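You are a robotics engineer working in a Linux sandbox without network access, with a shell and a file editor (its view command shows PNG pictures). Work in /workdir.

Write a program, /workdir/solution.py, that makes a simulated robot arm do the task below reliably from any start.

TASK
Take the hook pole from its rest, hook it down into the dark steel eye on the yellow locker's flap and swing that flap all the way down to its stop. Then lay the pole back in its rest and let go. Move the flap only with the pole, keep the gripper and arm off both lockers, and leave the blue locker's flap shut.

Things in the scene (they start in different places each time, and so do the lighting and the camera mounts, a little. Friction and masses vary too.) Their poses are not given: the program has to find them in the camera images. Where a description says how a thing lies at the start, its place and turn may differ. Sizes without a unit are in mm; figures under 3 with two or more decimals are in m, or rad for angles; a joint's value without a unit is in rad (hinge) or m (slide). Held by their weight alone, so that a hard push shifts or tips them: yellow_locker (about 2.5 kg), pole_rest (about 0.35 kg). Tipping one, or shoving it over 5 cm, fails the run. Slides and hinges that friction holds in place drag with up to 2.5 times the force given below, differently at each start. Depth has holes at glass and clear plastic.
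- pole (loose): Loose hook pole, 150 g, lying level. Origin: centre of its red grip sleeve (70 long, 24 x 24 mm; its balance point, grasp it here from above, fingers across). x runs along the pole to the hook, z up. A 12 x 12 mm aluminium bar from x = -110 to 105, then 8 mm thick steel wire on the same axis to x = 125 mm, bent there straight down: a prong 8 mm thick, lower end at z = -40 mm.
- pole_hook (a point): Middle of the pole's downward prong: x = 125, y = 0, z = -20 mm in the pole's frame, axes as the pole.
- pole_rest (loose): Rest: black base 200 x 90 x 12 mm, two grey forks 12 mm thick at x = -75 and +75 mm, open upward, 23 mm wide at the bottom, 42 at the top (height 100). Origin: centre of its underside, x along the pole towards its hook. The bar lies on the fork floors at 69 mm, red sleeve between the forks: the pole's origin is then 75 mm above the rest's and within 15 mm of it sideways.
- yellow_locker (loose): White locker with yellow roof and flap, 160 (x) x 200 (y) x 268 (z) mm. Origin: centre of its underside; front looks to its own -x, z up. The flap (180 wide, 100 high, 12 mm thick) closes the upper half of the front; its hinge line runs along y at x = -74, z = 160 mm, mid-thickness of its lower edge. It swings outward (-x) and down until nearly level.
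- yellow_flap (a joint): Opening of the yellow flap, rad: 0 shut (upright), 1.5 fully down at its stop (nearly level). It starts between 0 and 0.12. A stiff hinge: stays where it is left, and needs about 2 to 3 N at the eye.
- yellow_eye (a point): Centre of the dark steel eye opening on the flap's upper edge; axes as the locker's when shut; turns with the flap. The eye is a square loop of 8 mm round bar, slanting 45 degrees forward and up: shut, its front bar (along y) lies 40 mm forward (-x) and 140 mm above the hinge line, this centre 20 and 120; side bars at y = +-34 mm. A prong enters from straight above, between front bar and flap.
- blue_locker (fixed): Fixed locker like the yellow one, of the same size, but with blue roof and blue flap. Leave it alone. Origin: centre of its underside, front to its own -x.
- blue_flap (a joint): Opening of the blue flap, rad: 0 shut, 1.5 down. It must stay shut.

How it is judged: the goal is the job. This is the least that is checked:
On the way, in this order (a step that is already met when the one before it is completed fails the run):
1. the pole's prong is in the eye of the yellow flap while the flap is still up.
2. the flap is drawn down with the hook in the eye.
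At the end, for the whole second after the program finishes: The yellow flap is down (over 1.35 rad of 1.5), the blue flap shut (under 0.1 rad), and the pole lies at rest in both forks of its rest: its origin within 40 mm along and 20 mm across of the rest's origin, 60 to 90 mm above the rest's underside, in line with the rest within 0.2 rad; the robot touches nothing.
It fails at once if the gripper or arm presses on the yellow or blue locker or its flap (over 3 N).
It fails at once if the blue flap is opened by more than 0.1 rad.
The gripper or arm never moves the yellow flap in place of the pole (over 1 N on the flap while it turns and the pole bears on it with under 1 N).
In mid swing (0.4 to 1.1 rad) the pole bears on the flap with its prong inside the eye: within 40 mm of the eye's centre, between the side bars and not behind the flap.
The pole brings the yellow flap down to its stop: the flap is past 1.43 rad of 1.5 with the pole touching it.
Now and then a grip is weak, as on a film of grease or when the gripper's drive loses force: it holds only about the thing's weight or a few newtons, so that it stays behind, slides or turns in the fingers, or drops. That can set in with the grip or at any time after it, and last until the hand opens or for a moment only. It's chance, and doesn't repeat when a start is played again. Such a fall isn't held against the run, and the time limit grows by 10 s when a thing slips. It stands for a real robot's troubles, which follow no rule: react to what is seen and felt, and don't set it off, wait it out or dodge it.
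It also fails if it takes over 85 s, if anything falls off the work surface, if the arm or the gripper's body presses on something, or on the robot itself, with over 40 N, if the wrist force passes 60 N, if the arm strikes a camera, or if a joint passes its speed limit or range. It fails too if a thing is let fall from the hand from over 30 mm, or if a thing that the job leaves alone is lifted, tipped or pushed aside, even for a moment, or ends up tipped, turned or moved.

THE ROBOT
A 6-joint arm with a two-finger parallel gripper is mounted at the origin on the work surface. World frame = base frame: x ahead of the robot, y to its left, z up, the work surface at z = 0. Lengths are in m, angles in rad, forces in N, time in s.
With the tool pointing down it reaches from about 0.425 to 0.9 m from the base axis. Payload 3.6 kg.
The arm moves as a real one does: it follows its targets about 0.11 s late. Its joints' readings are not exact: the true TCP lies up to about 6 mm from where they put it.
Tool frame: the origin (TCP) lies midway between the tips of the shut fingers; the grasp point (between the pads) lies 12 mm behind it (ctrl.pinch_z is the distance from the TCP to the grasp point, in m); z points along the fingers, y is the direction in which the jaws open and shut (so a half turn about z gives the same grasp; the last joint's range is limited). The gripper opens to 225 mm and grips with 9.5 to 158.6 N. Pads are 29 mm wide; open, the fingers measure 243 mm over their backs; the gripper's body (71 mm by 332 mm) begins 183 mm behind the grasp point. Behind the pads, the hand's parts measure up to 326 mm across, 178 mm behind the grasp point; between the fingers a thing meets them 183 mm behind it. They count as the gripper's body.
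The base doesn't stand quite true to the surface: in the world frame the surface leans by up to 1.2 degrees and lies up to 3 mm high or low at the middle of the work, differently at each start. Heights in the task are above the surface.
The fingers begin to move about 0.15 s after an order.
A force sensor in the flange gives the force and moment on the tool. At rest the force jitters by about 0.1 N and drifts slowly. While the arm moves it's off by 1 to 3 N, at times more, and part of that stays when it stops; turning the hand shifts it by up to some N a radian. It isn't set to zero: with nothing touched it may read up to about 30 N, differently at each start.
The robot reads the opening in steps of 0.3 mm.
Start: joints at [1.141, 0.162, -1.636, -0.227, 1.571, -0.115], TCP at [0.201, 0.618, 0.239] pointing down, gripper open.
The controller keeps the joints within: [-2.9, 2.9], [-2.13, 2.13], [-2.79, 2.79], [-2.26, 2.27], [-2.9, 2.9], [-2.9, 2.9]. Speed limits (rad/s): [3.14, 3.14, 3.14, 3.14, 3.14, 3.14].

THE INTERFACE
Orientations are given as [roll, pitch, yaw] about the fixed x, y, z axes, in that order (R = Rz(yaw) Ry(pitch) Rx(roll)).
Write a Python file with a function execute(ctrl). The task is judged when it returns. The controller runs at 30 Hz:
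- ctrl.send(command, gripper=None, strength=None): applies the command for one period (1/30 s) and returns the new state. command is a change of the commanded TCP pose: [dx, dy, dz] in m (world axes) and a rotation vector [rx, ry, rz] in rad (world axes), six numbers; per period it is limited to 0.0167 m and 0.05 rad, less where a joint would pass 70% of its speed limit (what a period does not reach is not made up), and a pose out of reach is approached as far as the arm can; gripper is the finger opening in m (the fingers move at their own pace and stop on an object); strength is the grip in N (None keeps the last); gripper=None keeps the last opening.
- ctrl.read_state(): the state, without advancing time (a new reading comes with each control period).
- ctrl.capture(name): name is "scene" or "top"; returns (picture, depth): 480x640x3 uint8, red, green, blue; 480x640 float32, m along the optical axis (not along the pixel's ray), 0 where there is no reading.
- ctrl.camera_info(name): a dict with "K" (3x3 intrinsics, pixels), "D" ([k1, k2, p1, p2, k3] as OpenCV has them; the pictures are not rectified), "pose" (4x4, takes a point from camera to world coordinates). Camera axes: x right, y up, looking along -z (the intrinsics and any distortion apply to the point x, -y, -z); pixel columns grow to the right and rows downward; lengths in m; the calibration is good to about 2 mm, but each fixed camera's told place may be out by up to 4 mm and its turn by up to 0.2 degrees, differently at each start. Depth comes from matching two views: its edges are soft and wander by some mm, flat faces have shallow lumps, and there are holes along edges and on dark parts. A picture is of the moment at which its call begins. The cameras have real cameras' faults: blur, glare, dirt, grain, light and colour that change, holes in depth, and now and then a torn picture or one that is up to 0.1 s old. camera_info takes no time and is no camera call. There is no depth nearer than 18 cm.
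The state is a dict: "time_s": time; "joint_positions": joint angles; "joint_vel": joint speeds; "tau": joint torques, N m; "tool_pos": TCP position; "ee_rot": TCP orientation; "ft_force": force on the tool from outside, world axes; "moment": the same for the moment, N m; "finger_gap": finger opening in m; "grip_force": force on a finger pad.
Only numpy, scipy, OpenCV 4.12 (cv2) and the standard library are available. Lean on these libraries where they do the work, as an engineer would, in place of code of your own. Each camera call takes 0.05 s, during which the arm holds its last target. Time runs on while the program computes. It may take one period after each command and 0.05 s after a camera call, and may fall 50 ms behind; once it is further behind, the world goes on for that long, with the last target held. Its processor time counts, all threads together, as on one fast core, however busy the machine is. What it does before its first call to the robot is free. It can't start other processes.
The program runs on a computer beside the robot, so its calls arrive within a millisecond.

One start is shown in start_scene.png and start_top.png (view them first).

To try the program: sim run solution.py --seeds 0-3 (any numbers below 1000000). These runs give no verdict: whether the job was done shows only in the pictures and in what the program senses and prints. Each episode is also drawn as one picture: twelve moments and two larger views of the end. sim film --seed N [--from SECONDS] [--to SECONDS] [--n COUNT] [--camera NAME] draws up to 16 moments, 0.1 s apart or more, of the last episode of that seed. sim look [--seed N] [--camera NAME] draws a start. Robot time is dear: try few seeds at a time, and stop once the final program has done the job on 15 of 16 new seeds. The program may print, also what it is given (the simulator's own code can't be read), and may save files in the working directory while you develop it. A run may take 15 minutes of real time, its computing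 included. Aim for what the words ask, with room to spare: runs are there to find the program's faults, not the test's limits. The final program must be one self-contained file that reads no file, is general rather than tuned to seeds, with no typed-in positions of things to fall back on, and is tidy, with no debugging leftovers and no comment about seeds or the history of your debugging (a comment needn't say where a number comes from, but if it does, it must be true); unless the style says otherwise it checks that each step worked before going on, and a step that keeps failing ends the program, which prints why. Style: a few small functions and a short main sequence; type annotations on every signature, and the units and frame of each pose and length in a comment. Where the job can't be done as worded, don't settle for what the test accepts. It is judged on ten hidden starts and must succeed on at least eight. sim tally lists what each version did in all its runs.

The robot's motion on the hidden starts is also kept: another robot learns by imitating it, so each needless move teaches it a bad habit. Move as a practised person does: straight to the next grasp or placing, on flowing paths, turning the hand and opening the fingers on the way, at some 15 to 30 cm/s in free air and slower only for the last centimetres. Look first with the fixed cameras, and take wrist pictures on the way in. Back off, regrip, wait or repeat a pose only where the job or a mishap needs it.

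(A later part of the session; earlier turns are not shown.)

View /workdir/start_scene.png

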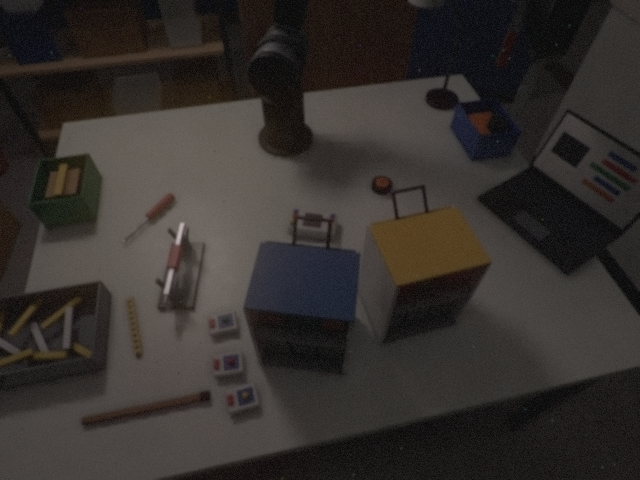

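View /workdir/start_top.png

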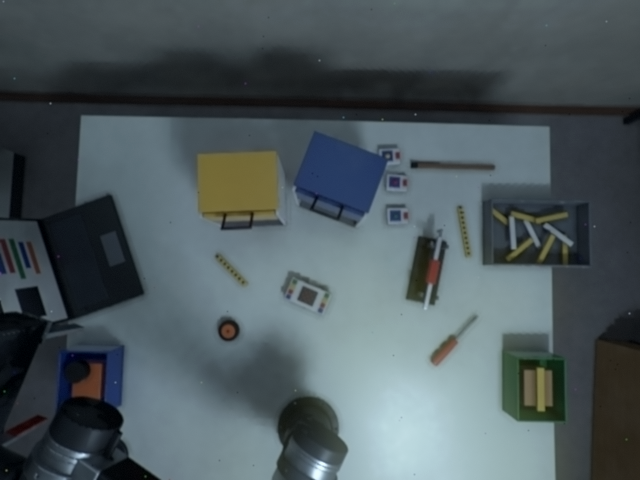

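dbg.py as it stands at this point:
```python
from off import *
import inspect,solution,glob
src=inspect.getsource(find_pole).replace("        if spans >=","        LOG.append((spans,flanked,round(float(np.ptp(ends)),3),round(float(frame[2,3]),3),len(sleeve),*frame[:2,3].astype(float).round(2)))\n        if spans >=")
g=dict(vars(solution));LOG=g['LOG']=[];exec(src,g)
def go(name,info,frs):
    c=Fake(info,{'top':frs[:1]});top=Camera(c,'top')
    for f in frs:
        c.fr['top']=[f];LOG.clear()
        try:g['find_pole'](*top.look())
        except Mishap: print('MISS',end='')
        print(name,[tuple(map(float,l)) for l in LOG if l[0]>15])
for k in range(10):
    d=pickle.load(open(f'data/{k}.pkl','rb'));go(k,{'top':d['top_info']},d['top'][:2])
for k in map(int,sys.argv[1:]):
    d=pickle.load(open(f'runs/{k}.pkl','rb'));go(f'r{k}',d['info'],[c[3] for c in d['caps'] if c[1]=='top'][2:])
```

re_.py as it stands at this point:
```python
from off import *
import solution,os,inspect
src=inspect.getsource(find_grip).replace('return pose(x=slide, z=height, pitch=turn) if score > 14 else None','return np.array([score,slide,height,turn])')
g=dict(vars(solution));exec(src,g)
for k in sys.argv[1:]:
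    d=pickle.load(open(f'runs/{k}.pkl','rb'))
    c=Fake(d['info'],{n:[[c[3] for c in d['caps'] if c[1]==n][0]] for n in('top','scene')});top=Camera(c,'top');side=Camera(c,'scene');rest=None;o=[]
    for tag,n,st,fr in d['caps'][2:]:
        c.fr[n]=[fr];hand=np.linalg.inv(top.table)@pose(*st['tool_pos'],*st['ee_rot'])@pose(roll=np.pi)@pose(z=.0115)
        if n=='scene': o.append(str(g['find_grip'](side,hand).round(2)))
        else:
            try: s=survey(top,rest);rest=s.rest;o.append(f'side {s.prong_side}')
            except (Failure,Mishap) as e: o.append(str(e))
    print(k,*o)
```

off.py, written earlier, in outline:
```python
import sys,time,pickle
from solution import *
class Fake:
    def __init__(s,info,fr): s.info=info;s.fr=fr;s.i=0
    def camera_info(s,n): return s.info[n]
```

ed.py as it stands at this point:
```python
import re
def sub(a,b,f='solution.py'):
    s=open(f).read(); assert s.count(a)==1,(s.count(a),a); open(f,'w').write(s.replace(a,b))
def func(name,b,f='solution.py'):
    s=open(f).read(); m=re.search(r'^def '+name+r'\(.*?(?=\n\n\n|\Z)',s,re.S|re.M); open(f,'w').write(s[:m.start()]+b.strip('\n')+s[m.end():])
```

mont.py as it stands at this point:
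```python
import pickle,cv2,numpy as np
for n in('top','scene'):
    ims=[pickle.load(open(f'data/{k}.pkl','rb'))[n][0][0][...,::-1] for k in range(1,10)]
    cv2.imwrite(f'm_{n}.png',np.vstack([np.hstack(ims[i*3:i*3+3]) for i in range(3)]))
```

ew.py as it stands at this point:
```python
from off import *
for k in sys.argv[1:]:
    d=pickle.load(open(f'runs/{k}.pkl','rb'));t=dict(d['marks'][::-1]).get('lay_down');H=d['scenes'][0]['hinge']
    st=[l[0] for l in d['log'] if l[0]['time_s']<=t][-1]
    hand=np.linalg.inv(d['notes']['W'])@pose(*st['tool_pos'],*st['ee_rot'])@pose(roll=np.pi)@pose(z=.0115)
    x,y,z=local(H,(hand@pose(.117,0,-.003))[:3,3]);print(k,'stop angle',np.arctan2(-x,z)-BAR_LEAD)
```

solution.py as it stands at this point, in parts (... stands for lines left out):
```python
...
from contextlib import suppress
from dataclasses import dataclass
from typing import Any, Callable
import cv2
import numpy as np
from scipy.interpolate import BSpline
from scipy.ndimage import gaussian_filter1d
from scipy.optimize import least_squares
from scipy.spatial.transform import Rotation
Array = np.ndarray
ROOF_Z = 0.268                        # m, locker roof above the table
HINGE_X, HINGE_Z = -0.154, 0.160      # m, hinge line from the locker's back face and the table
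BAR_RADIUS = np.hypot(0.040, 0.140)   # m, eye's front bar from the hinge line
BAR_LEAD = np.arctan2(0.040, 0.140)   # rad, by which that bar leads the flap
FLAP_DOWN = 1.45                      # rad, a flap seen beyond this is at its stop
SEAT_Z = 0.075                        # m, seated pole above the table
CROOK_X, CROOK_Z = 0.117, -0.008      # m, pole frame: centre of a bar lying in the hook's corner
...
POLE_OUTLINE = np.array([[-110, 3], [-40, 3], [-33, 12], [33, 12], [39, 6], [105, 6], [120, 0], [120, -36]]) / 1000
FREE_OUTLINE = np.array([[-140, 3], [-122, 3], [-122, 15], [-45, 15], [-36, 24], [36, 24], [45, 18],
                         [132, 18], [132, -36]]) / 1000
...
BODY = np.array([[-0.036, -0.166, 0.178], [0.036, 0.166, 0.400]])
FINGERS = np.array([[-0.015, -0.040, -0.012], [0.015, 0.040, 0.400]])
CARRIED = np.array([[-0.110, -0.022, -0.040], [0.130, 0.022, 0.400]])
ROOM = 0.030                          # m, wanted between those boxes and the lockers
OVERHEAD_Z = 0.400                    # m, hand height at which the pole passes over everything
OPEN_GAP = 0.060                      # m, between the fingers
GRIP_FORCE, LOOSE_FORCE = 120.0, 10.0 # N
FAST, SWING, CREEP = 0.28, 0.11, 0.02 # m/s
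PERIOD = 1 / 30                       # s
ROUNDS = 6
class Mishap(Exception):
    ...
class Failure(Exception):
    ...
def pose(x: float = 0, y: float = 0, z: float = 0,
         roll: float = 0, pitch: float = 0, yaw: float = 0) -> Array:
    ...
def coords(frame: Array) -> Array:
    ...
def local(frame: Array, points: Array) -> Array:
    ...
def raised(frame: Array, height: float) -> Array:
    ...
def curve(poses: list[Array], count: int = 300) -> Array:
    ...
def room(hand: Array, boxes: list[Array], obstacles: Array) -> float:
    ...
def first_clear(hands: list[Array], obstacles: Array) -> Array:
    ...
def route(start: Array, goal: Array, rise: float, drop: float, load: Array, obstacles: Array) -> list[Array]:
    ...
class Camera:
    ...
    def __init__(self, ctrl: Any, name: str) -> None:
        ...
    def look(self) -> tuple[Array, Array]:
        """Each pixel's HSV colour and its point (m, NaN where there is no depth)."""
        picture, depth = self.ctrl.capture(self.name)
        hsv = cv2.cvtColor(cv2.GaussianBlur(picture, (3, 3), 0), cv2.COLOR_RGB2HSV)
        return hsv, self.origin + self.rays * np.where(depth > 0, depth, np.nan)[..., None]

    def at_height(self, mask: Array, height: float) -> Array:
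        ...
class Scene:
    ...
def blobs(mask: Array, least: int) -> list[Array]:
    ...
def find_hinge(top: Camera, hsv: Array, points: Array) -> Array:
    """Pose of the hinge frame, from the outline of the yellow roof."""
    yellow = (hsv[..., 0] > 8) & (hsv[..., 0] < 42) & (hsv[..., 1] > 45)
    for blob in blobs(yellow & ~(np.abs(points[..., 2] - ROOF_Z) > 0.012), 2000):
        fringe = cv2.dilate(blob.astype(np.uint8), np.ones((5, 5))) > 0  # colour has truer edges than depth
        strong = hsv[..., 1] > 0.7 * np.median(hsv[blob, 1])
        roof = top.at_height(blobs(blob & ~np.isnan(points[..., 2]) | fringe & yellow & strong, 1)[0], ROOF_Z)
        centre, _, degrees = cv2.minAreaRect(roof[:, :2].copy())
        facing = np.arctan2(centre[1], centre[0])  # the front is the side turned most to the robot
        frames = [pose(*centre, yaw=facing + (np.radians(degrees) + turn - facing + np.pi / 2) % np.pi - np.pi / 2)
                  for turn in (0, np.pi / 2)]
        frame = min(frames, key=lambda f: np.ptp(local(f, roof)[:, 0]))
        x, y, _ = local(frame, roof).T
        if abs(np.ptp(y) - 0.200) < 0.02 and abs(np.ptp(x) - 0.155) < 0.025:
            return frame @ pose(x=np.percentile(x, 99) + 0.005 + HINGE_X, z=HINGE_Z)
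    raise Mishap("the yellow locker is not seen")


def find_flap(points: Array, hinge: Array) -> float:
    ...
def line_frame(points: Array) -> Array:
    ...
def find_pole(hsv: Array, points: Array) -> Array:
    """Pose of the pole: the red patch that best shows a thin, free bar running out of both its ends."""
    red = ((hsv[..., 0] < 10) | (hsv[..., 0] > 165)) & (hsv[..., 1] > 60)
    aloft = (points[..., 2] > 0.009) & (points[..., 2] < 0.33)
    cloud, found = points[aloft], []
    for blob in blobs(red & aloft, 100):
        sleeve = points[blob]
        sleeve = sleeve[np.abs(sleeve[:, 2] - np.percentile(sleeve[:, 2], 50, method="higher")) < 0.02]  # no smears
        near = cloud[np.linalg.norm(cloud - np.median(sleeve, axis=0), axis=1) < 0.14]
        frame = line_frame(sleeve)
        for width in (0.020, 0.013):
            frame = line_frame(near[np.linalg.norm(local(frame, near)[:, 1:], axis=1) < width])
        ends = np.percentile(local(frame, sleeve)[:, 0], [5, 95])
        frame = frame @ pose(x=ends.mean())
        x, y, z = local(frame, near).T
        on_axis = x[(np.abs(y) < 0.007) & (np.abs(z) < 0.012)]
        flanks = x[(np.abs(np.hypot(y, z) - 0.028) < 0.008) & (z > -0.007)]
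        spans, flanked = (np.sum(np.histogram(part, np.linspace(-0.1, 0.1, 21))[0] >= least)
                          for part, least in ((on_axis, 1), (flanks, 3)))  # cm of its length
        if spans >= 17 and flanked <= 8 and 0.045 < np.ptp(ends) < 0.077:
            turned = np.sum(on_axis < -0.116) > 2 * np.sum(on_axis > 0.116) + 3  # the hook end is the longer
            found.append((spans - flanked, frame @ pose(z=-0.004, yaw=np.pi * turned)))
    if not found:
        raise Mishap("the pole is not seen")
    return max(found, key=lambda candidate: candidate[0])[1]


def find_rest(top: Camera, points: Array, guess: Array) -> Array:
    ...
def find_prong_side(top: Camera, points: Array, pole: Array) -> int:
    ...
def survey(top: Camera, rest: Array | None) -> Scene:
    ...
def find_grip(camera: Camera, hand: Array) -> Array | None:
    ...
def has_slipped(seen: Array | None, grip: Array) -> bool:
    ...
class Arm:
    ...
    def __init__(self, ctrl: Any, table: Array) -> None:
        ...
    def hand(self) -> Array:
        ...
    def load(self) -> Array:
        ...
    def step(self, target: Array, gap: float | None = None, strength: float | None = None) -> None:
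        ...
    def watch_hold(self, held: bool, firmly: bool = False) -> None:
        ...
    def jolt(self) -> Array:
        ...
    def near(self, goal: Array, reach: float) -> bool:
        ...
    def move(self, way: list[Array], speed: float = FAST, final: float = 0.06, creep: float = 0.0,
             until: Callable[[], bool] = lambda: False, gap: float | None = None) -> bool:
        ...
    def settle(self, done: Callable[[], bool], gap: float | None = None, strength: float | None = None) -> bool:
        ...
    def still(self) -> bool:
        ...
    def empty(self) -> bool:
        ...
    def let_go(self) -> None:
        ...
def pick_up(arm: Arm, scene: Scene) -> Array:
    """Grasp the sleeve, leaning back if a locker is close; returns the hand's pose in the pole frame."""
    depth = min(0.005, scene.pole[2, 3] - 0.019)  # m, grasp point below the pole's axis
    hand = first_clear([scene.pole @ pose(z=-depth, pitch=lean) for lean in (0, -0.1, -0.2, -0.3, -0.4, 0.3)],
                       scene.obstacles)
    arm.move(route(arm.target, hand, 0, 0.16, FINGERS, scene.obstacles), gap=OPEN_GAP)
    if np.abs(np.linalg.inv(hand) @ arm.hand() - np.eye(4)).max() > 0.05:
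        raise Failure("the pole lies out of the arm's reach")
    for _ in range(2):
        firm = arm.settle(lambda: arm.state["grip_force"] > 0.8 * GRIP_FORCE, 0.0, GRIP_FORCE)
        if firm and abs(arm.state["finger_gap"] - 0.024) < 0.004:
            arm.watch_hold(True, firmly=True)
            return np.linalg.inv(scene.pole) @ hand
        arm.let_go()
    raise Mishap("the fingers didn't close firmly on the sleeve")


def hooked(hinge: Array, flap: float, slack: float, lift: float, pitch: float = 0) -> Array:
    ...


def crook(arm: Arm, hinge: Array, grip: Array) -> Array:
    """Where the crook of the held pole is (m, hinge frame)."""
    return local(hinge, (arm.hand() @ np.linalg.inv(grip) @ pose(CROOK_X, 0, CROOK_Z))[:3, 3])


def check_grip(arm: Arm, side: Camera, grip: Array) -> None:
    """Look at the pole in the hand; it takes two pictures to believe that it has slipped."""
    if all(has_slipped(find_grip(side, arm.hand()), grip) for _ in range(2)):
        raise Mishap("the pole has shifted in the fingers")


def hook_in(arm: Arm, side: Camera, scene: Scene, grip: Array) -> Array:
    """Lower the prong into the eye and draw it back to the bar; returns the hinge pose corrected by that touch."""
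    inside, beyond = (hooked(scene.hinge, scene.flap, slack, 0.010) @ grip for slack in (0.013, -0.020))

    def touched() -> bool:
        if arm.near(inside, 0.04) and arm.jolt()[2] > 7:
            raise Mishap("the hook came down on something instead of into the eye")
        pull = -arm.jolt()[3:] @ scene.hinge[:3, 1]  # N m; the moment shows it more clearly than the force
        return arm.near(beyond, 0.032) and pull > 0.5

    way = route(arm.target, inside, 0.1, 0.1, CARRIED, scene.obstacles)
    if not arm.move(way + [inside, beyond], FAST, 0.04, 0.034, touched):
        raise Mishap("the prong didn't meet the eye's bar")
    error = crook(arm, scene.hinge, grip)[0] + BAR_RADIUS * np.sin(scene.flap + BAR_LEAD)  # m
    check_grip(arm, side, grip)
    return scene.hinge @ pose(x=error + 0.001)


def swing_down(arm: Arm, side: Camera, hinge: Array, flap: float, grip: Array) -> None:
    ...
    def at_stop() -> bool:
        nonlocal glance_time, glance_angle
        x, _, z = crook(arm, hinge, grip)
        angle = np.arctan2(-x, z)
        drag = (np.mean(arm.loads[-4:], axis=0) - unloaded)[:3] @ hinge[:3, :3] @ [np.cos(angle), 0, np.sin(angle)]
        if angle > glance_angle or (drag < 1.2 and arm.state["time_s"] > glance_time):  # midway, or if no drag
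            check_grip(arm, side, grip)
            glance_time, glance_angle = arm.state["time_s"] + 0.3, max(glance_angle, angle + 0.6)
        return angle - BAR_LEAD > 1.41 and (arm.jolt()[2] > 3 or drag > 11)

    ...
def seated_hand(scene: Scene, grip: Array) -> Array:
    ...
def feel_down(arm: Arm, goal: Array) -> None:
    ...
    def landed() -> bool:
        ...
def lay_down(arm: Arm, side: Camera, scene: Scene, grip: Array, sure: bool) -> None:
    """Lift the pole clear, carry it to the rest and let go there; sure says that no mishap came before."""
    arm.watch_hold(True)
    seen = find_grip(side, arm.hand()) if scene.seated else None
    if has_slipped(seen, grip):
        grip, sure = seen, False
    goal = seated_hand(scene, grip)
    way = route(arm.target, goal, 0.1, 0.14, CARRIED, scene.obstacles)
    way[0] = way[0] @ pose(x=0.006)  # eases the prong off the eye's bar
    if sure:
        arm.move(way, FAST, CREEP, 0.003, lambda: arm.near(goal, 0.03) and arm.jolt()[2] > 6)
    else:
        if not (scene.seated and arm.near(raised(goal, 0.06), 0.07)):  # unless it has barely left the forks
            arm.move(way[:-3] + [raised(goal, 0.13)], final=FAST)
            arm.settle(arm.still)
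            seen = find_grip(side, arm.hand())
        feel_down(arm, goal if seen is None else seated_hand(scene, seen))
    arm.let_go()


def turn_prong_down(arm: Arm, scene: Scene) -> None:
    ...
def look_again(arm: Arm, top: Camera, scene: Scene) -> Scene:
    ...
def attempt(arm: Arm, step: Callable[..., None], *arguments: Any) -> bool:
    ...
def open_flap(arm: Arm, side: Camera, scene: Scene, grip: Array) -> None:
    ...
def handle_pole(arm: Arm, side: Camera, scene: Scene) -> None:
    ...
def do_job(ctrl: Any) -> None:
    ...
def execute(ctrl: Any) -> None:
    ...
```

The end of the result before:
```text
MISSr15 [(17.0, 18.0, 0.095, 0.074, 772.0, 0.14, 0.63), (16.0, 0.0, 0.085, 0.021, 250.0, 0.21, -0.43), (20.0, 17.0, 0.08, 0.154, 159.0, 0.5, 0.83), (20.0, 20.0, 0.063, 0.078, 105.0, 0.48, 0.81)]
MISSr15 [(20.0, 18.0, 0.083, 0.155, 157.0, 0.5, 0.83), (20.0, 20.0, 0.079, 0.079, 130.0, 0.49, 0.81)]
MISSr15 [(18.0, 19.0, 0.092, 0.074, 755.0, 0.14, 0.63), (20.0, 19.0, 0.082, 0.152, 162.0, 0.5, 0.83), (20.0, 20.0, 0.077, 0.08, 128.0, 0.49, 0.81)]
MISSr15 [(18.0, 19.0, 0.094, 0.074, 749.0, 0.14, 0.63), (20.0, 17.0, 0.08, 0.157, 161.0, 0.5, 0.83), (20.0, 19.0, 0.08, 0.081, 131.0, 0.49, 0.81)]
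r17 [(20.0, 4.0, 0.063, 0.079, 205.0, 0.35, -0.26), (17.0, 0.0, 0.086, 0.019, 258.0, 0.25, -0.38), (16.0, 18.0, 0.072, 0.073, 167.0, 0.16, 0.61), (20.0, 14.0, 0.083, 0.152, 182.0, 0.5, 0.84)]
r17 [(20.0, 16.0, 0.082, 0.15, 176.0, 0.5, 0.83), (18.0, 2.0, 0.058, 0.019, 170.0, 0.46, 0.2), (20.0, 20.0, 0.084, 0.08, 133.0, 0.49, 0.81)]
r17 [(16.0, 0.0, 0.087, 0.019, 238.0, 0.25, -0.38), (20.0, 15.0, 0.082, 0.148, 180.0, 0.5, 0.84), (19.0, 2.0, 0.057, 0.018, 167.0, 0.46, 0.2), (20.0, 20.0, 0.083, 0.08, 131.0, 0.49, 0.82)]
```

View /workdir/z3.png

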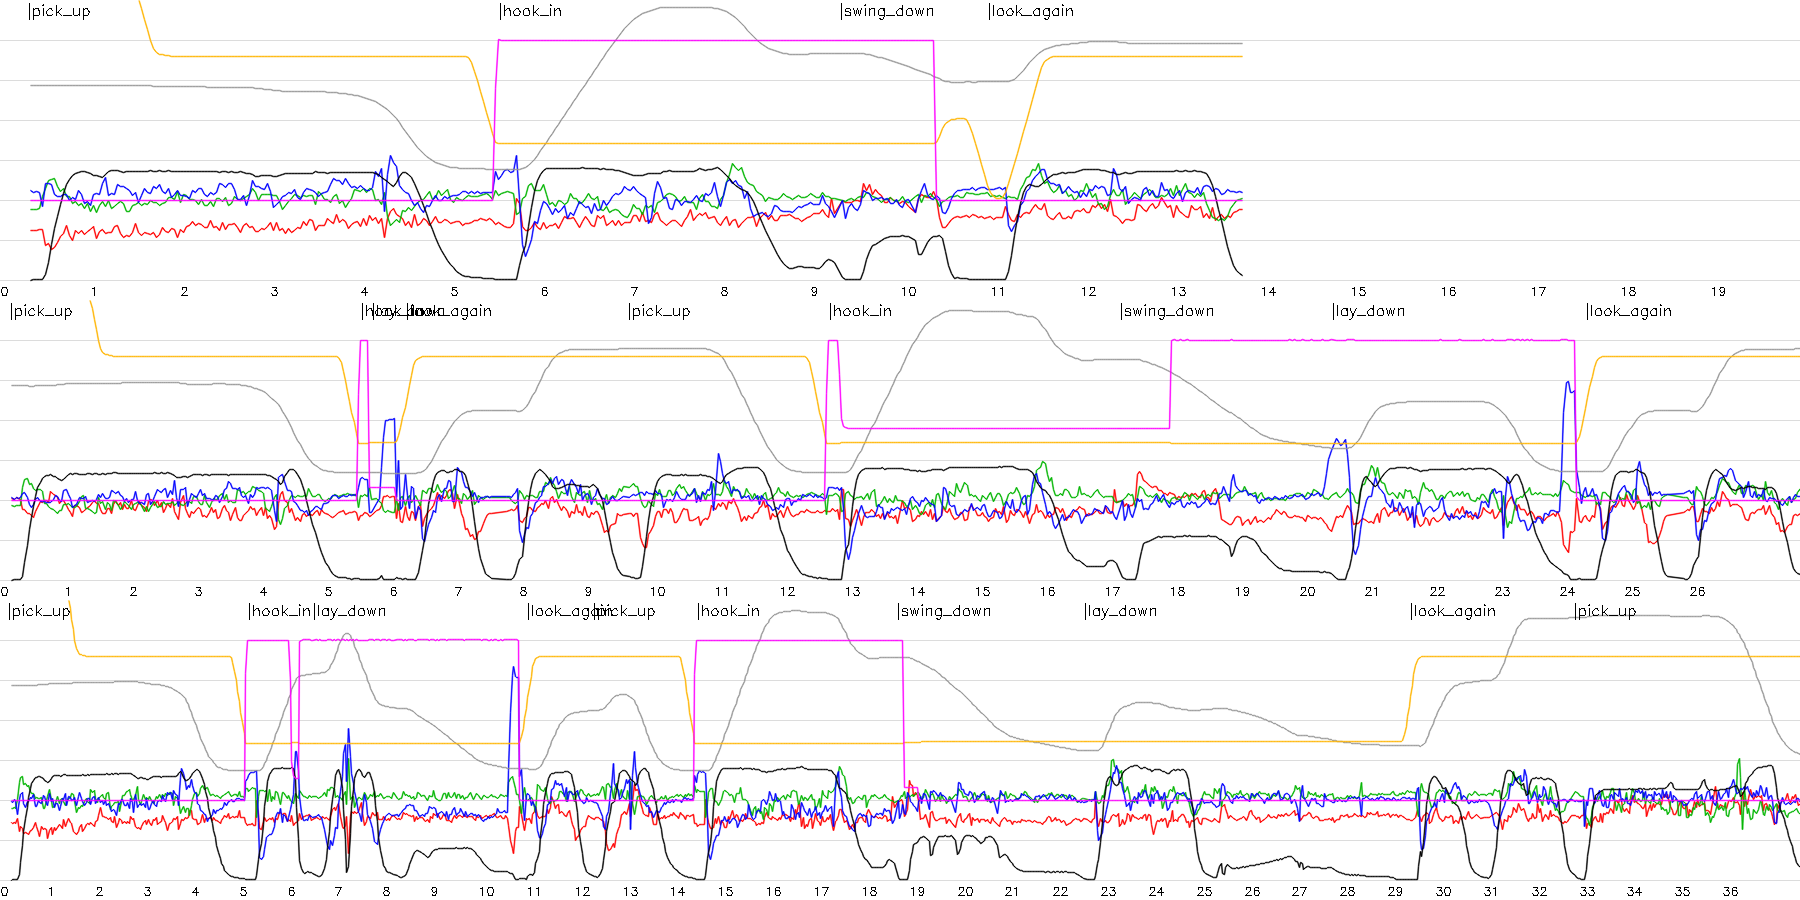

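```bash
cd /workdir; python3 dbg.py 16 | grep r1; python3 re_.py 16; python3 ew.py 16; python3 - <<'E'
from off import *
d=pickle.load(open('runs/16.pkl','rb'));caps=[c for c in d['caps'] if c[1]=='top'];print([round(c[2]['time_s'],1) for c in caps])
cv2.imwrite('z.png',np.hstack([cv2.resize(caps[i][3][0][100:420,200:600,::-1],None,fx=2,fy=2) for i in(2,-2)]))
E
```

View /workdir/z.png

```text
MISSr16 []
MISSr16 []
MISSr16 []
MISSr16 []
r16 [(20.0, 2.0, 0.048, 0.081, 131.0, 0.43, -0.37)]
MISSr16 []
MISSr16 []
MISSr16 []
MISSr16 []
r16 [(20.0, 2.0, 0.046, 0.081, 118.0, 0.43, -0.37)]
16 side 0 [46.42 -0.01  0.    0.  ] the pole is not seen the pole is not seen the pole is not seen the pole is not seen side 0 [34.4  -0.01 -0.    0.  ] [31.45 -0.01 -0.    0.  ] [31.28 -0.01 -0.    0.  ] the pole is not seen the pole is not seen the pole is not seen the pole is not seen side 0
16 stop angle -2.8823329561487863
[0.0, 0.1, 7.6, 7.6, 7.7, 7.7, 9.6, 25.7, 25.7, 25.8, 25.8, 27.7]
```

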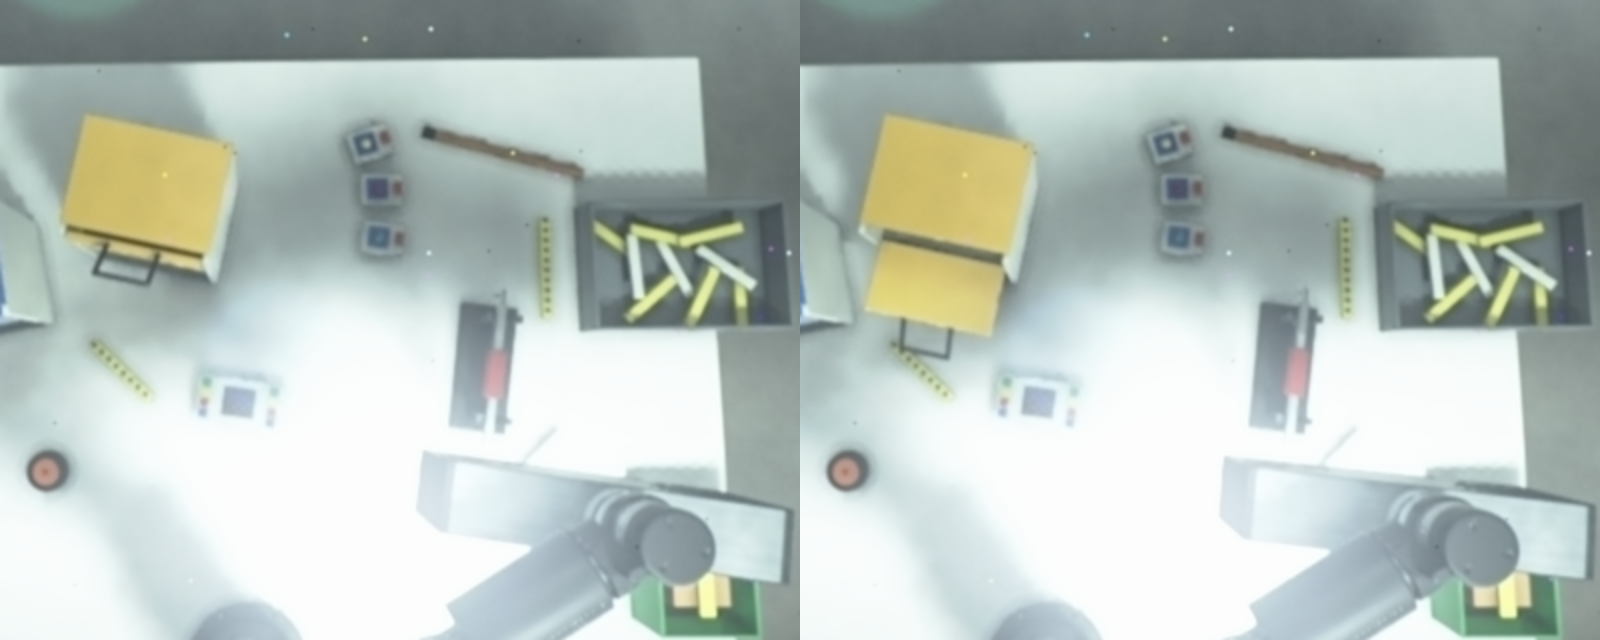

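```bash
cd /workdir; cat > e7.py <<'E'
from ed import *
sub('''Each pixel's HSV colour and its point''','''Each pixel's colour in Lab (8 bit) and its point''')
sub('''        hsv = cv2.cvtColor(cv2.GaussianBlur(picture, (3, 3), 0), cv2.COLOR_RGB2HSV)
        return hsv,''','''        lab = cv2.cvtColor(cv2.GaussianBlur(picture, (3, 3), 0), cv2.COLOR_RGB2Lab)
        return lab,''')
sub('''    yellow = (hsv[..., 0] > 8) & (hsv[..., 0] < 42) & (hsv[..., 1] > 45)
    for blob in blobs(yellow & ~''','''    yellowness = lab[..., 2] - np.median(lab[::8, ::8, 2])  # against the light's own tint
    for blob in blobs((yellowness > 6) & ~''')
sub('''        strong = hsv[..., 1] > 0.7 * np.median(hsv[blob, 1])
''','''        strong = yellowness > 0.5 * np.median(yellowness[blob])
''')
sub('fringe & yellow & strong, 1)[0]','fringe & strong, 0)[0]')
sub('''    red = ((hsv[..., 0] < 10) | (hsv[..., 0] > 165)) & (hsv[..., 1] > 60)
''','''    redness = cv2.subtract(lab[..., 1], cv2.medianBlur(lab[..., 1], 41))  # against the surroundings, for glare
''')
sub('''    for blob in blobs(red & aloft, 100):
        sleeve = points[blob]
''','''    for blob in blobs((redness > 4) & aloft, 100):
        sleeve = points[blob & (redness > 0.4 * np.percentile(redness[blob], 90))]
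''')
s=open('solution.py').read().replace('hsv','lab');open('solution.py','w').write(s)
# grip checks and return path
sub('''def check_grip(arm: Arm, side: Camera, grip: Array) -> None:
    """Look at the pole in the hand; it takes two pictures to believe that it has slipped."""
    if all(has_slipped(find_grip(side, arm.hand()), grip) for _ in range(2)):
        raise Mishap("the pole has shifted in the fingers")
''','''def check_grip(arm: Arm, side: Camera, grip: Array, doubtful: bool = False) -> None:
    """Look at the pole in the hand, twice if it seems amiss; when doubtful, not seeing it counts as amiss."""
    for _ in range(2):
        seen = find_grip(side, arm.hand())
        if not (doubtful if seen is None else has_slipped(seen, grip)):
            return
    raise Mishap("the pole has shifted in the fingers")
''')
sub('''            check_grip(arm, side, grip)
            glance''','''            check_grip(arm, side, grip, doubtful=drag < 1.2)
            glance''')
sub('''    way = route(arm.target, goal, 0.1, 0.14, CARRIED, scene.obstacles)
''','''    way = route(arm.target, goal, np.clip(OVERHEAD_Z - arm.target[2, 3], 0, 0.1), 0.14, CARRIED, scene.obstacles)
''')
sub('''        if not (scene.seated and arm.near(raised(goal, 0.06), 0.07)):  # unless it has barely left the forks
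            arm.move(way[:-3] + [raised(goal, 0.13)], final=FAST)
''','''        if not (scene.seated and arm.near(raised(goal, 0.06), 0.07)):  # unless it has barely left the forks
            overhead = scene.seated and np.linalg.norm(arm.target[:2, 3] - goal[:2, 3]) < 0.06
            arm.move(([] if overhead else way[:-3]) + [raised(goal, 0.13)], final=FAST)
''')
sub('''    arm.move(route(arm.target, hand, 0, 0.16, FINGERS, scene.obstacles), gap=OPEN_GAP)
    if np.abs(np.linalg.inv(hand) @ arm.hand() - np.eye(4)).max() > 0.05:
        raise Failure("the pole lies out of the arm's reach")
''','''    x, y, _, _, _, yaw = coords(hand)
    if not 0.25 < np.hypot(x, y) < 0.88 or abs(yaw - np.arctan2(y, x)) > 2.6:
        raise Failure("the pole lies beyond the arm's reach or the wrist's turn")
    arm.move(route(arm.target, hand, 0, 0.14, FINGERS, scene.obstacles), gap=OPEN_GAP)
''')
E
python3 e7.py; cat > stress.py <<'E'
from off import *
def sets():
    for k in range(10):
        d=pickle.load(open(f'data/{k}.pkl','rb'));yield f'd{k}',{'top':d['top_info']},d['top'][:2]
    for k in map(int,sys.argv[1:]):
        d=pickle.load(open(f'runs/{k}.pkl','rb'));yield f'r{k}',d['info'],[c[3] for c in d['caps'] if c[1]=='top'][1:]
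rng=np.random.default_rng(0);u,v=np.meshgrid(np.arange(640),np.arange(480))
for name,info,frs in sets():
    c=Fake(info,{'top':frs[:1]});top=Camera(c,'top')
    for im,dp in frs:
        out=[];ref=None
        for mode in('id','veil','spot','spot','dim'):
            if mode=='id':I=im
            if mode=='veil':I=im*.4+255*.6
            if mode=='spot':a=.8*np.exp(-((u-rng.uniform(180,470))**2+(v-rng.uniform(170,290))**2)/2/70**2)[...,None];I=im*(1-a)+255*a
            if mode=='dim':I=im*.35+rng.normal(0,4,im.shape)
            c.fr['top']=[(np.clip(I,0,255).astype(np.uint8),dp)]
            try:
                t=time.time();s=survey(top,None);t=time.time()-t;r=np.r_[coords(s.hinge)[[0,1,5]],s.flap,coords(s.pole)[[0,1,5]]]
                if ref is None: ref=r;out.append(f'{r.round(3)} {s.seated:d} {t:.2f}s')
                else: e=abs(r-ref);out.append('h%.0f a%.0f p%.0f'%(e[:2].max()*1e3,e[2]*1e3,e[4:6].max()*1e3))
            except Mishap as e: out.append('MISS '+str(e)[4:9])
        print(name,' | '.join(out))
E
python3 stress.py 1 3 5 8 12 13 16 17
```

```text
d0 [ 0.648  0.13  -0.354  0.127  0.463 -0.324 -0.278] 1 0.19s | h1 a4 p1 | h3 a26 p2 | h2 a4 p0 | h1 a3 p1
d0 [ 0.648  0.129 -0.354  0.13   0.462 -0.322 -0.291] 1 0.12s | h1 a4 p0 | h0 a2 p0 | h2 a14 p0 | h1 a1 p0
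d1 [ 0.618  0.263 -0.324  0.012  0.468 -0.384  0.15 ] 1 0.12s | h1 a5 p0 | h0 a0 p1 | h1 a9 p0 | h0 a2 p1
d1 [ 0.619  0.264 -0.322  0.014  0.468 -0.385  0.15 ] 1 0.12s | h1 a4 p0 | h1 a8 p0 | h1 a8 p1 | h1 a8 p1
d2 [ 0.677  0.112  0.098  0.091  0.481 -0.301  0.104] 1 0.19s | h1 a7 p0 | h1 a1 p1 | h1 a1 p0 | h1 a5 p1
d2 [ 0.678  0.112  0.099  0.079  0.481 -0.301  0.111] 1 0.17s | h1 a4 p0 | h0 a3 p1 | h1 a2 p0 | h1 a6 p2
d3 [ 0.589  0.299 -0.242  0.019  0.529 -0.233  0.081] 1 0.11s | h1 a3 p1 | h1 a19 p1 | h2 a31 p1 | h1 a21 p3
d3 [ 0.589  0.299 -0.252  0.027  0.529 -0.233  0.051] 1 0.10s | h1 a10 p0 | h0 a2 p4 | h1 a15 p0 | h2 a31 p1
d4 [ 0.712  0.021 -0.45   0.082  0.549 -0.226  0.179] 1 0.14s | h2 a13 p0 | h1 a0 p1 | h0 a0 p0 | h2 a19 p2
d4 [ 0.711  0.02  -0.431  0.088  0.549 -0.225  0.179] 1 0.14s | h1 a2 p1 | h3 a14 p3 | h3 a19 p0 | h2 a9 p1
d5 [ 0.512  0.38  -0.013  0.103  0.402 -0.263  0.281] 1 0.17s | h1 a0 p1 | h2 a16 p0 | h0 a0 p0 | h1 a17 p1
d5 [ 0.512  0.378  0.011  0.109  0.402 -0.263  0.275] 1 0.16s | h1 a6 p0 | h2 a24 p2 | h1 a7 p0 | h1 a4 p1
d6 [ 0.616 -0.045  0.147  0.027  0.416 -0.298  0.289] 1 0.11s | h0 a6 p0 | h4 a31 p0 | h2 a18 p0 | h1 a7 p1
d6 [ 0.615 -0.046  0.15   0.031  0.417 -0.299  0.292] 1 0.11s | h1 a0 p0 | h1 a9 p0 | h5 a15 p0 | h1 a3 p1
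d7 [ 0.543  0.251  0.2    0.056  0.427 -0.431 -0.02 ] 1 0.14s | h1 a1 p0 | h0 a0 p3 | MISS pole  | h0 a1 p1
d7 [ 0.543  0.251  0.2    0.057  0.427 -0.431 -0.015] 1 0.14s | h2 a3 p0 | h9 a33 p0 | h4 a21 p0 | h0 a3 p0
d8 [ 0.602  0.02   0.03   0.084  0.515 -0.228 -0.2  ] 1 0.13s | h3 a0 p1 | MISS yello | h1 a1 p0 | h1 a25 p2
d8 [ 0.602  0.019  0.035  0.088  0.514 -0.229 -0.19 ] 1 0.12s | h3 a9 p1 | h3 a5 p1 | h5 a5 p3 | h2 a8 p0
d9 [ 0.592  0.279  0.189  0.055  0.396 -0.217  0.208] 1 0.14s | h0 a0 p0 | h0 a0 p0 | h6 a33 p0 | h0 a3 p2
d9 [ 0.592  0.28   0.186  0.051  0.395 -0.216  0.213] 1 0.12s | h0 a4 p0 | h0 a3 p1 | h0 a0 p1 | h0 a6 p0
r1 [ 0.677  0.112  0.097  0.088  0.481 -0.301  0.111] 1 0.12s | h1 a1 p1 | h2 a2 p0 | h0 a0 p0 | h1 a3 p0
r1 [ 0.678  0.112  0.099  1.519  0.48  -0.305  0.089] 1 0.12s | h1 a6 p0 | h1 a4 p0 | h2 a11 p0 | MISS pole 
r3 [ 0.711  0.019 -0.427  0.088  0.549 -0.226  0.166] 1 0.21s | h1 a4 p0 | h0 a11 p0 | h2 a3 p3 | h3 a14 p0
r3 [ 0.715  0.017 -0.427  1.504  0.548 -0.229  0.17 ] 1 0.12s | h1 a13 p1 | h3 a34 p0 | h1 a4 p0 | h1 a11 p1
r5 [ 0.602  0.02   0.03   0.087  0.515 -0.228 -0.189] 1 0.11s | h3 a0 p0 | h2 a19 p0 | MISS pole  | h2 a40 p0
r5 [ 0.602  0.019  0.035  1.486  0.514 -0.232 -0.192] 1 0.16s | h2 a9 p0 | h1 a19 p1 | h8 a36 p0 | h2 a13 p1
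r8 [ 0.513  0.378  0.011  0.113  0.402 -0.264  0.278] 1 0.17s | h0 a5 p0 | h0 a0 p4 | h3 a24 p1 | h0 a2 p0
r8 [ 0.51   0.376  0.02   1.502  0.401 -0.262  0.269] 1 0.17s | h3 a9 p0 | h3 a33 p1 | h1 a10 p0 | h2 a10 p2
r12 [ 0.543  0.251  0.198  0.058  0.427 -0.432 -0.014] 1 0.13s | h1 a3 p1 | h1 a7 p0 | h1 a7 p0 | h1 a11 p1
r12 [ 0.543  0.251  0.195  0.06   0.42  -0.187  0.26 ] 0 0.14s | h2 a1 p0 | h3 a5 p0 | h1 a5 p2 | h1 a8 p1
r12 [ 0.543  0.251  0.195  0.05   0.43  -0.439 -0.015] 1 0.15s | h1 a5 p1 | h0 a1 p0 | h1 a5 p0 | h1 a1 p0
r12 [ 0.543  0.251  0.198  0.048  0.431 -0.438 -0.014] 1 0.14s | h2 a7 p0 | h1 a7 p0 | h2 a16 p0 | h0 a11 p0
r12 [ 0.542  0.25   0.205  1.513  0.432 -0.44  -0.017] 1 0.13s | h2 a9 p0 | h4 a18 p0 | h1 a8 p1 | h1 a9 p1
r13 [ 0.592  0.28   0.173  0.049  0.395 -0.217  0.201] 1 0.14s | h0 a0 p0 | h3 a16 p0 | h2 a18 p0 | h0 a1 p1
r13 [ 0.591  0.279  0.181  1.514  0.381 -0.128  0.136] 0 0.09s | h1 a1 p0 | h2 a19 p0 | h3 a3 p0 | h1 a7 p0
r13 [ 0.591  0.279  0.18   1.518  0.378 -0.127  0.124] 0 0.11s | h0 a3 p0 | h0 a0 p0 | h3 a8 p0 | h0 a4 p0
r13 [ 0.591  0.28   0.183  1.507  0.391 -0.221  0.181] 1 0.10s | h0 a3 p0 | h0 a0 p1 | h0 a0 p1 | h1 a11 p0
r13 [ 0.591  0.278  0.199  1.507  0.389 -0.214  0.19 ] 1 0.12s | h0 a2 p0 | h0 a11 p3 | h3 a5 p0 | h1 a2 p1
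r16 [ 0.61   0.139 -0.217  0.098  0.433 -0.37  -0.15 ] 1 0.15s | h1 a7 p1 | h0 a3 p1 | h2 a3 p0 | h1 a3 p0
r16 [ 0.609  0.139 -0.22   0.088  0.432 -0.371 -0.175] 1 0.12s | h1 a0 p1 | MISS pole  | h1 a7 p0 | h0 a7 p1
r16 [ 0.61   0.139 -0.227  0.095  0.433 -0.37  -0.149] 1 0.15s | h1 a0 p1 | h2 a13 p0 | h0 a1 p1 | h0 a14 p1
r16 [ 0.61   0.14  -0.221  0.087  0.432 -0.372 -0.16 ] 1 0.13s | h0 a0 p0 | h1 a7 p1 | h2 a6 p1 | MISS pole 
r16 [ 0.609  0.14  -0.225  0.097  0.433 -0.372 -0.165] 1 0.12s | h1 a5 p2 | h2 a12 p0 | h1 a3 p1 | h0 a12 p2
r16 [ 0.609  0.14  -0.227  0.084  0.431 -0.371 -0.149] 1 0.15s | h1 a4 p2 | h1 a0 p0 | h1 a16 p0 | h2 a8 p1
r16 [ 0.61   0.139 -0.218  1.508  0.434 -0.374 -0.161] 1 0.13s | h1 a4 p1 | h2 a5 p0 | h2 a9 p1 | h1 a3 p2
r16 [ 0.609  0.139 -0.214  1.501  0.436 -0.375 -0.16 ] 1 0.12s | h1 a9 p0 | h1 a6 p1 | h2 a6 p0 | h1 a0 p3
r16 [ 0.609  0.14  -0.224  1.507  0.436 -0.373 -0.156] 1 0.12s | h0 a3 p1 | h1 a3 p1 | h1 a0 p0 | h1 a4 p3
r16 [ 0.609  0.139 -0.214  1.497  0.435 -0.374 -0.158] 1 0.11s | h1 a0 p1 | h1 a1 p0 | h0 a2 p1 | h0 a1 p3
r16 [ 0.61   0.139 -0.22   1.498  0.433 -0.374 -0.164] 1 0.15s | h0 a2 p1 | h4 a7 p0 | h5 a15 p0 | h0 a1 p1
r17 [ 0.588  0.208  0.04   0.118  0.352 -0.259 -0.134] 1 0.15s | h1 a2 p1 | h0 a5 p1 | h2 a1 p1 | h0 a2 p0
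r17 [ 0.589  0.208  0.042  0.108  0.355 -0.259 -0.137] 1 0.13s | h2 a6 p1 | h0 a2 p1 | h3 a26 p0 | h0 a9 p2
r17 [ 0.591  0.208  0.043  0.52   0.456  0.203 -2.792] 0 0.13s | h2 a9 p1 | h0 a1 p0 | h0 a0 p0 | h0 a0 p1
r17 [ 0.59   0.208  0.047  0.513  0.455  0.204 -2.805] 0 0.11s | h2 a18 p0 | h0 a2 p0 | MISS pole  | h0 a6 p1
```

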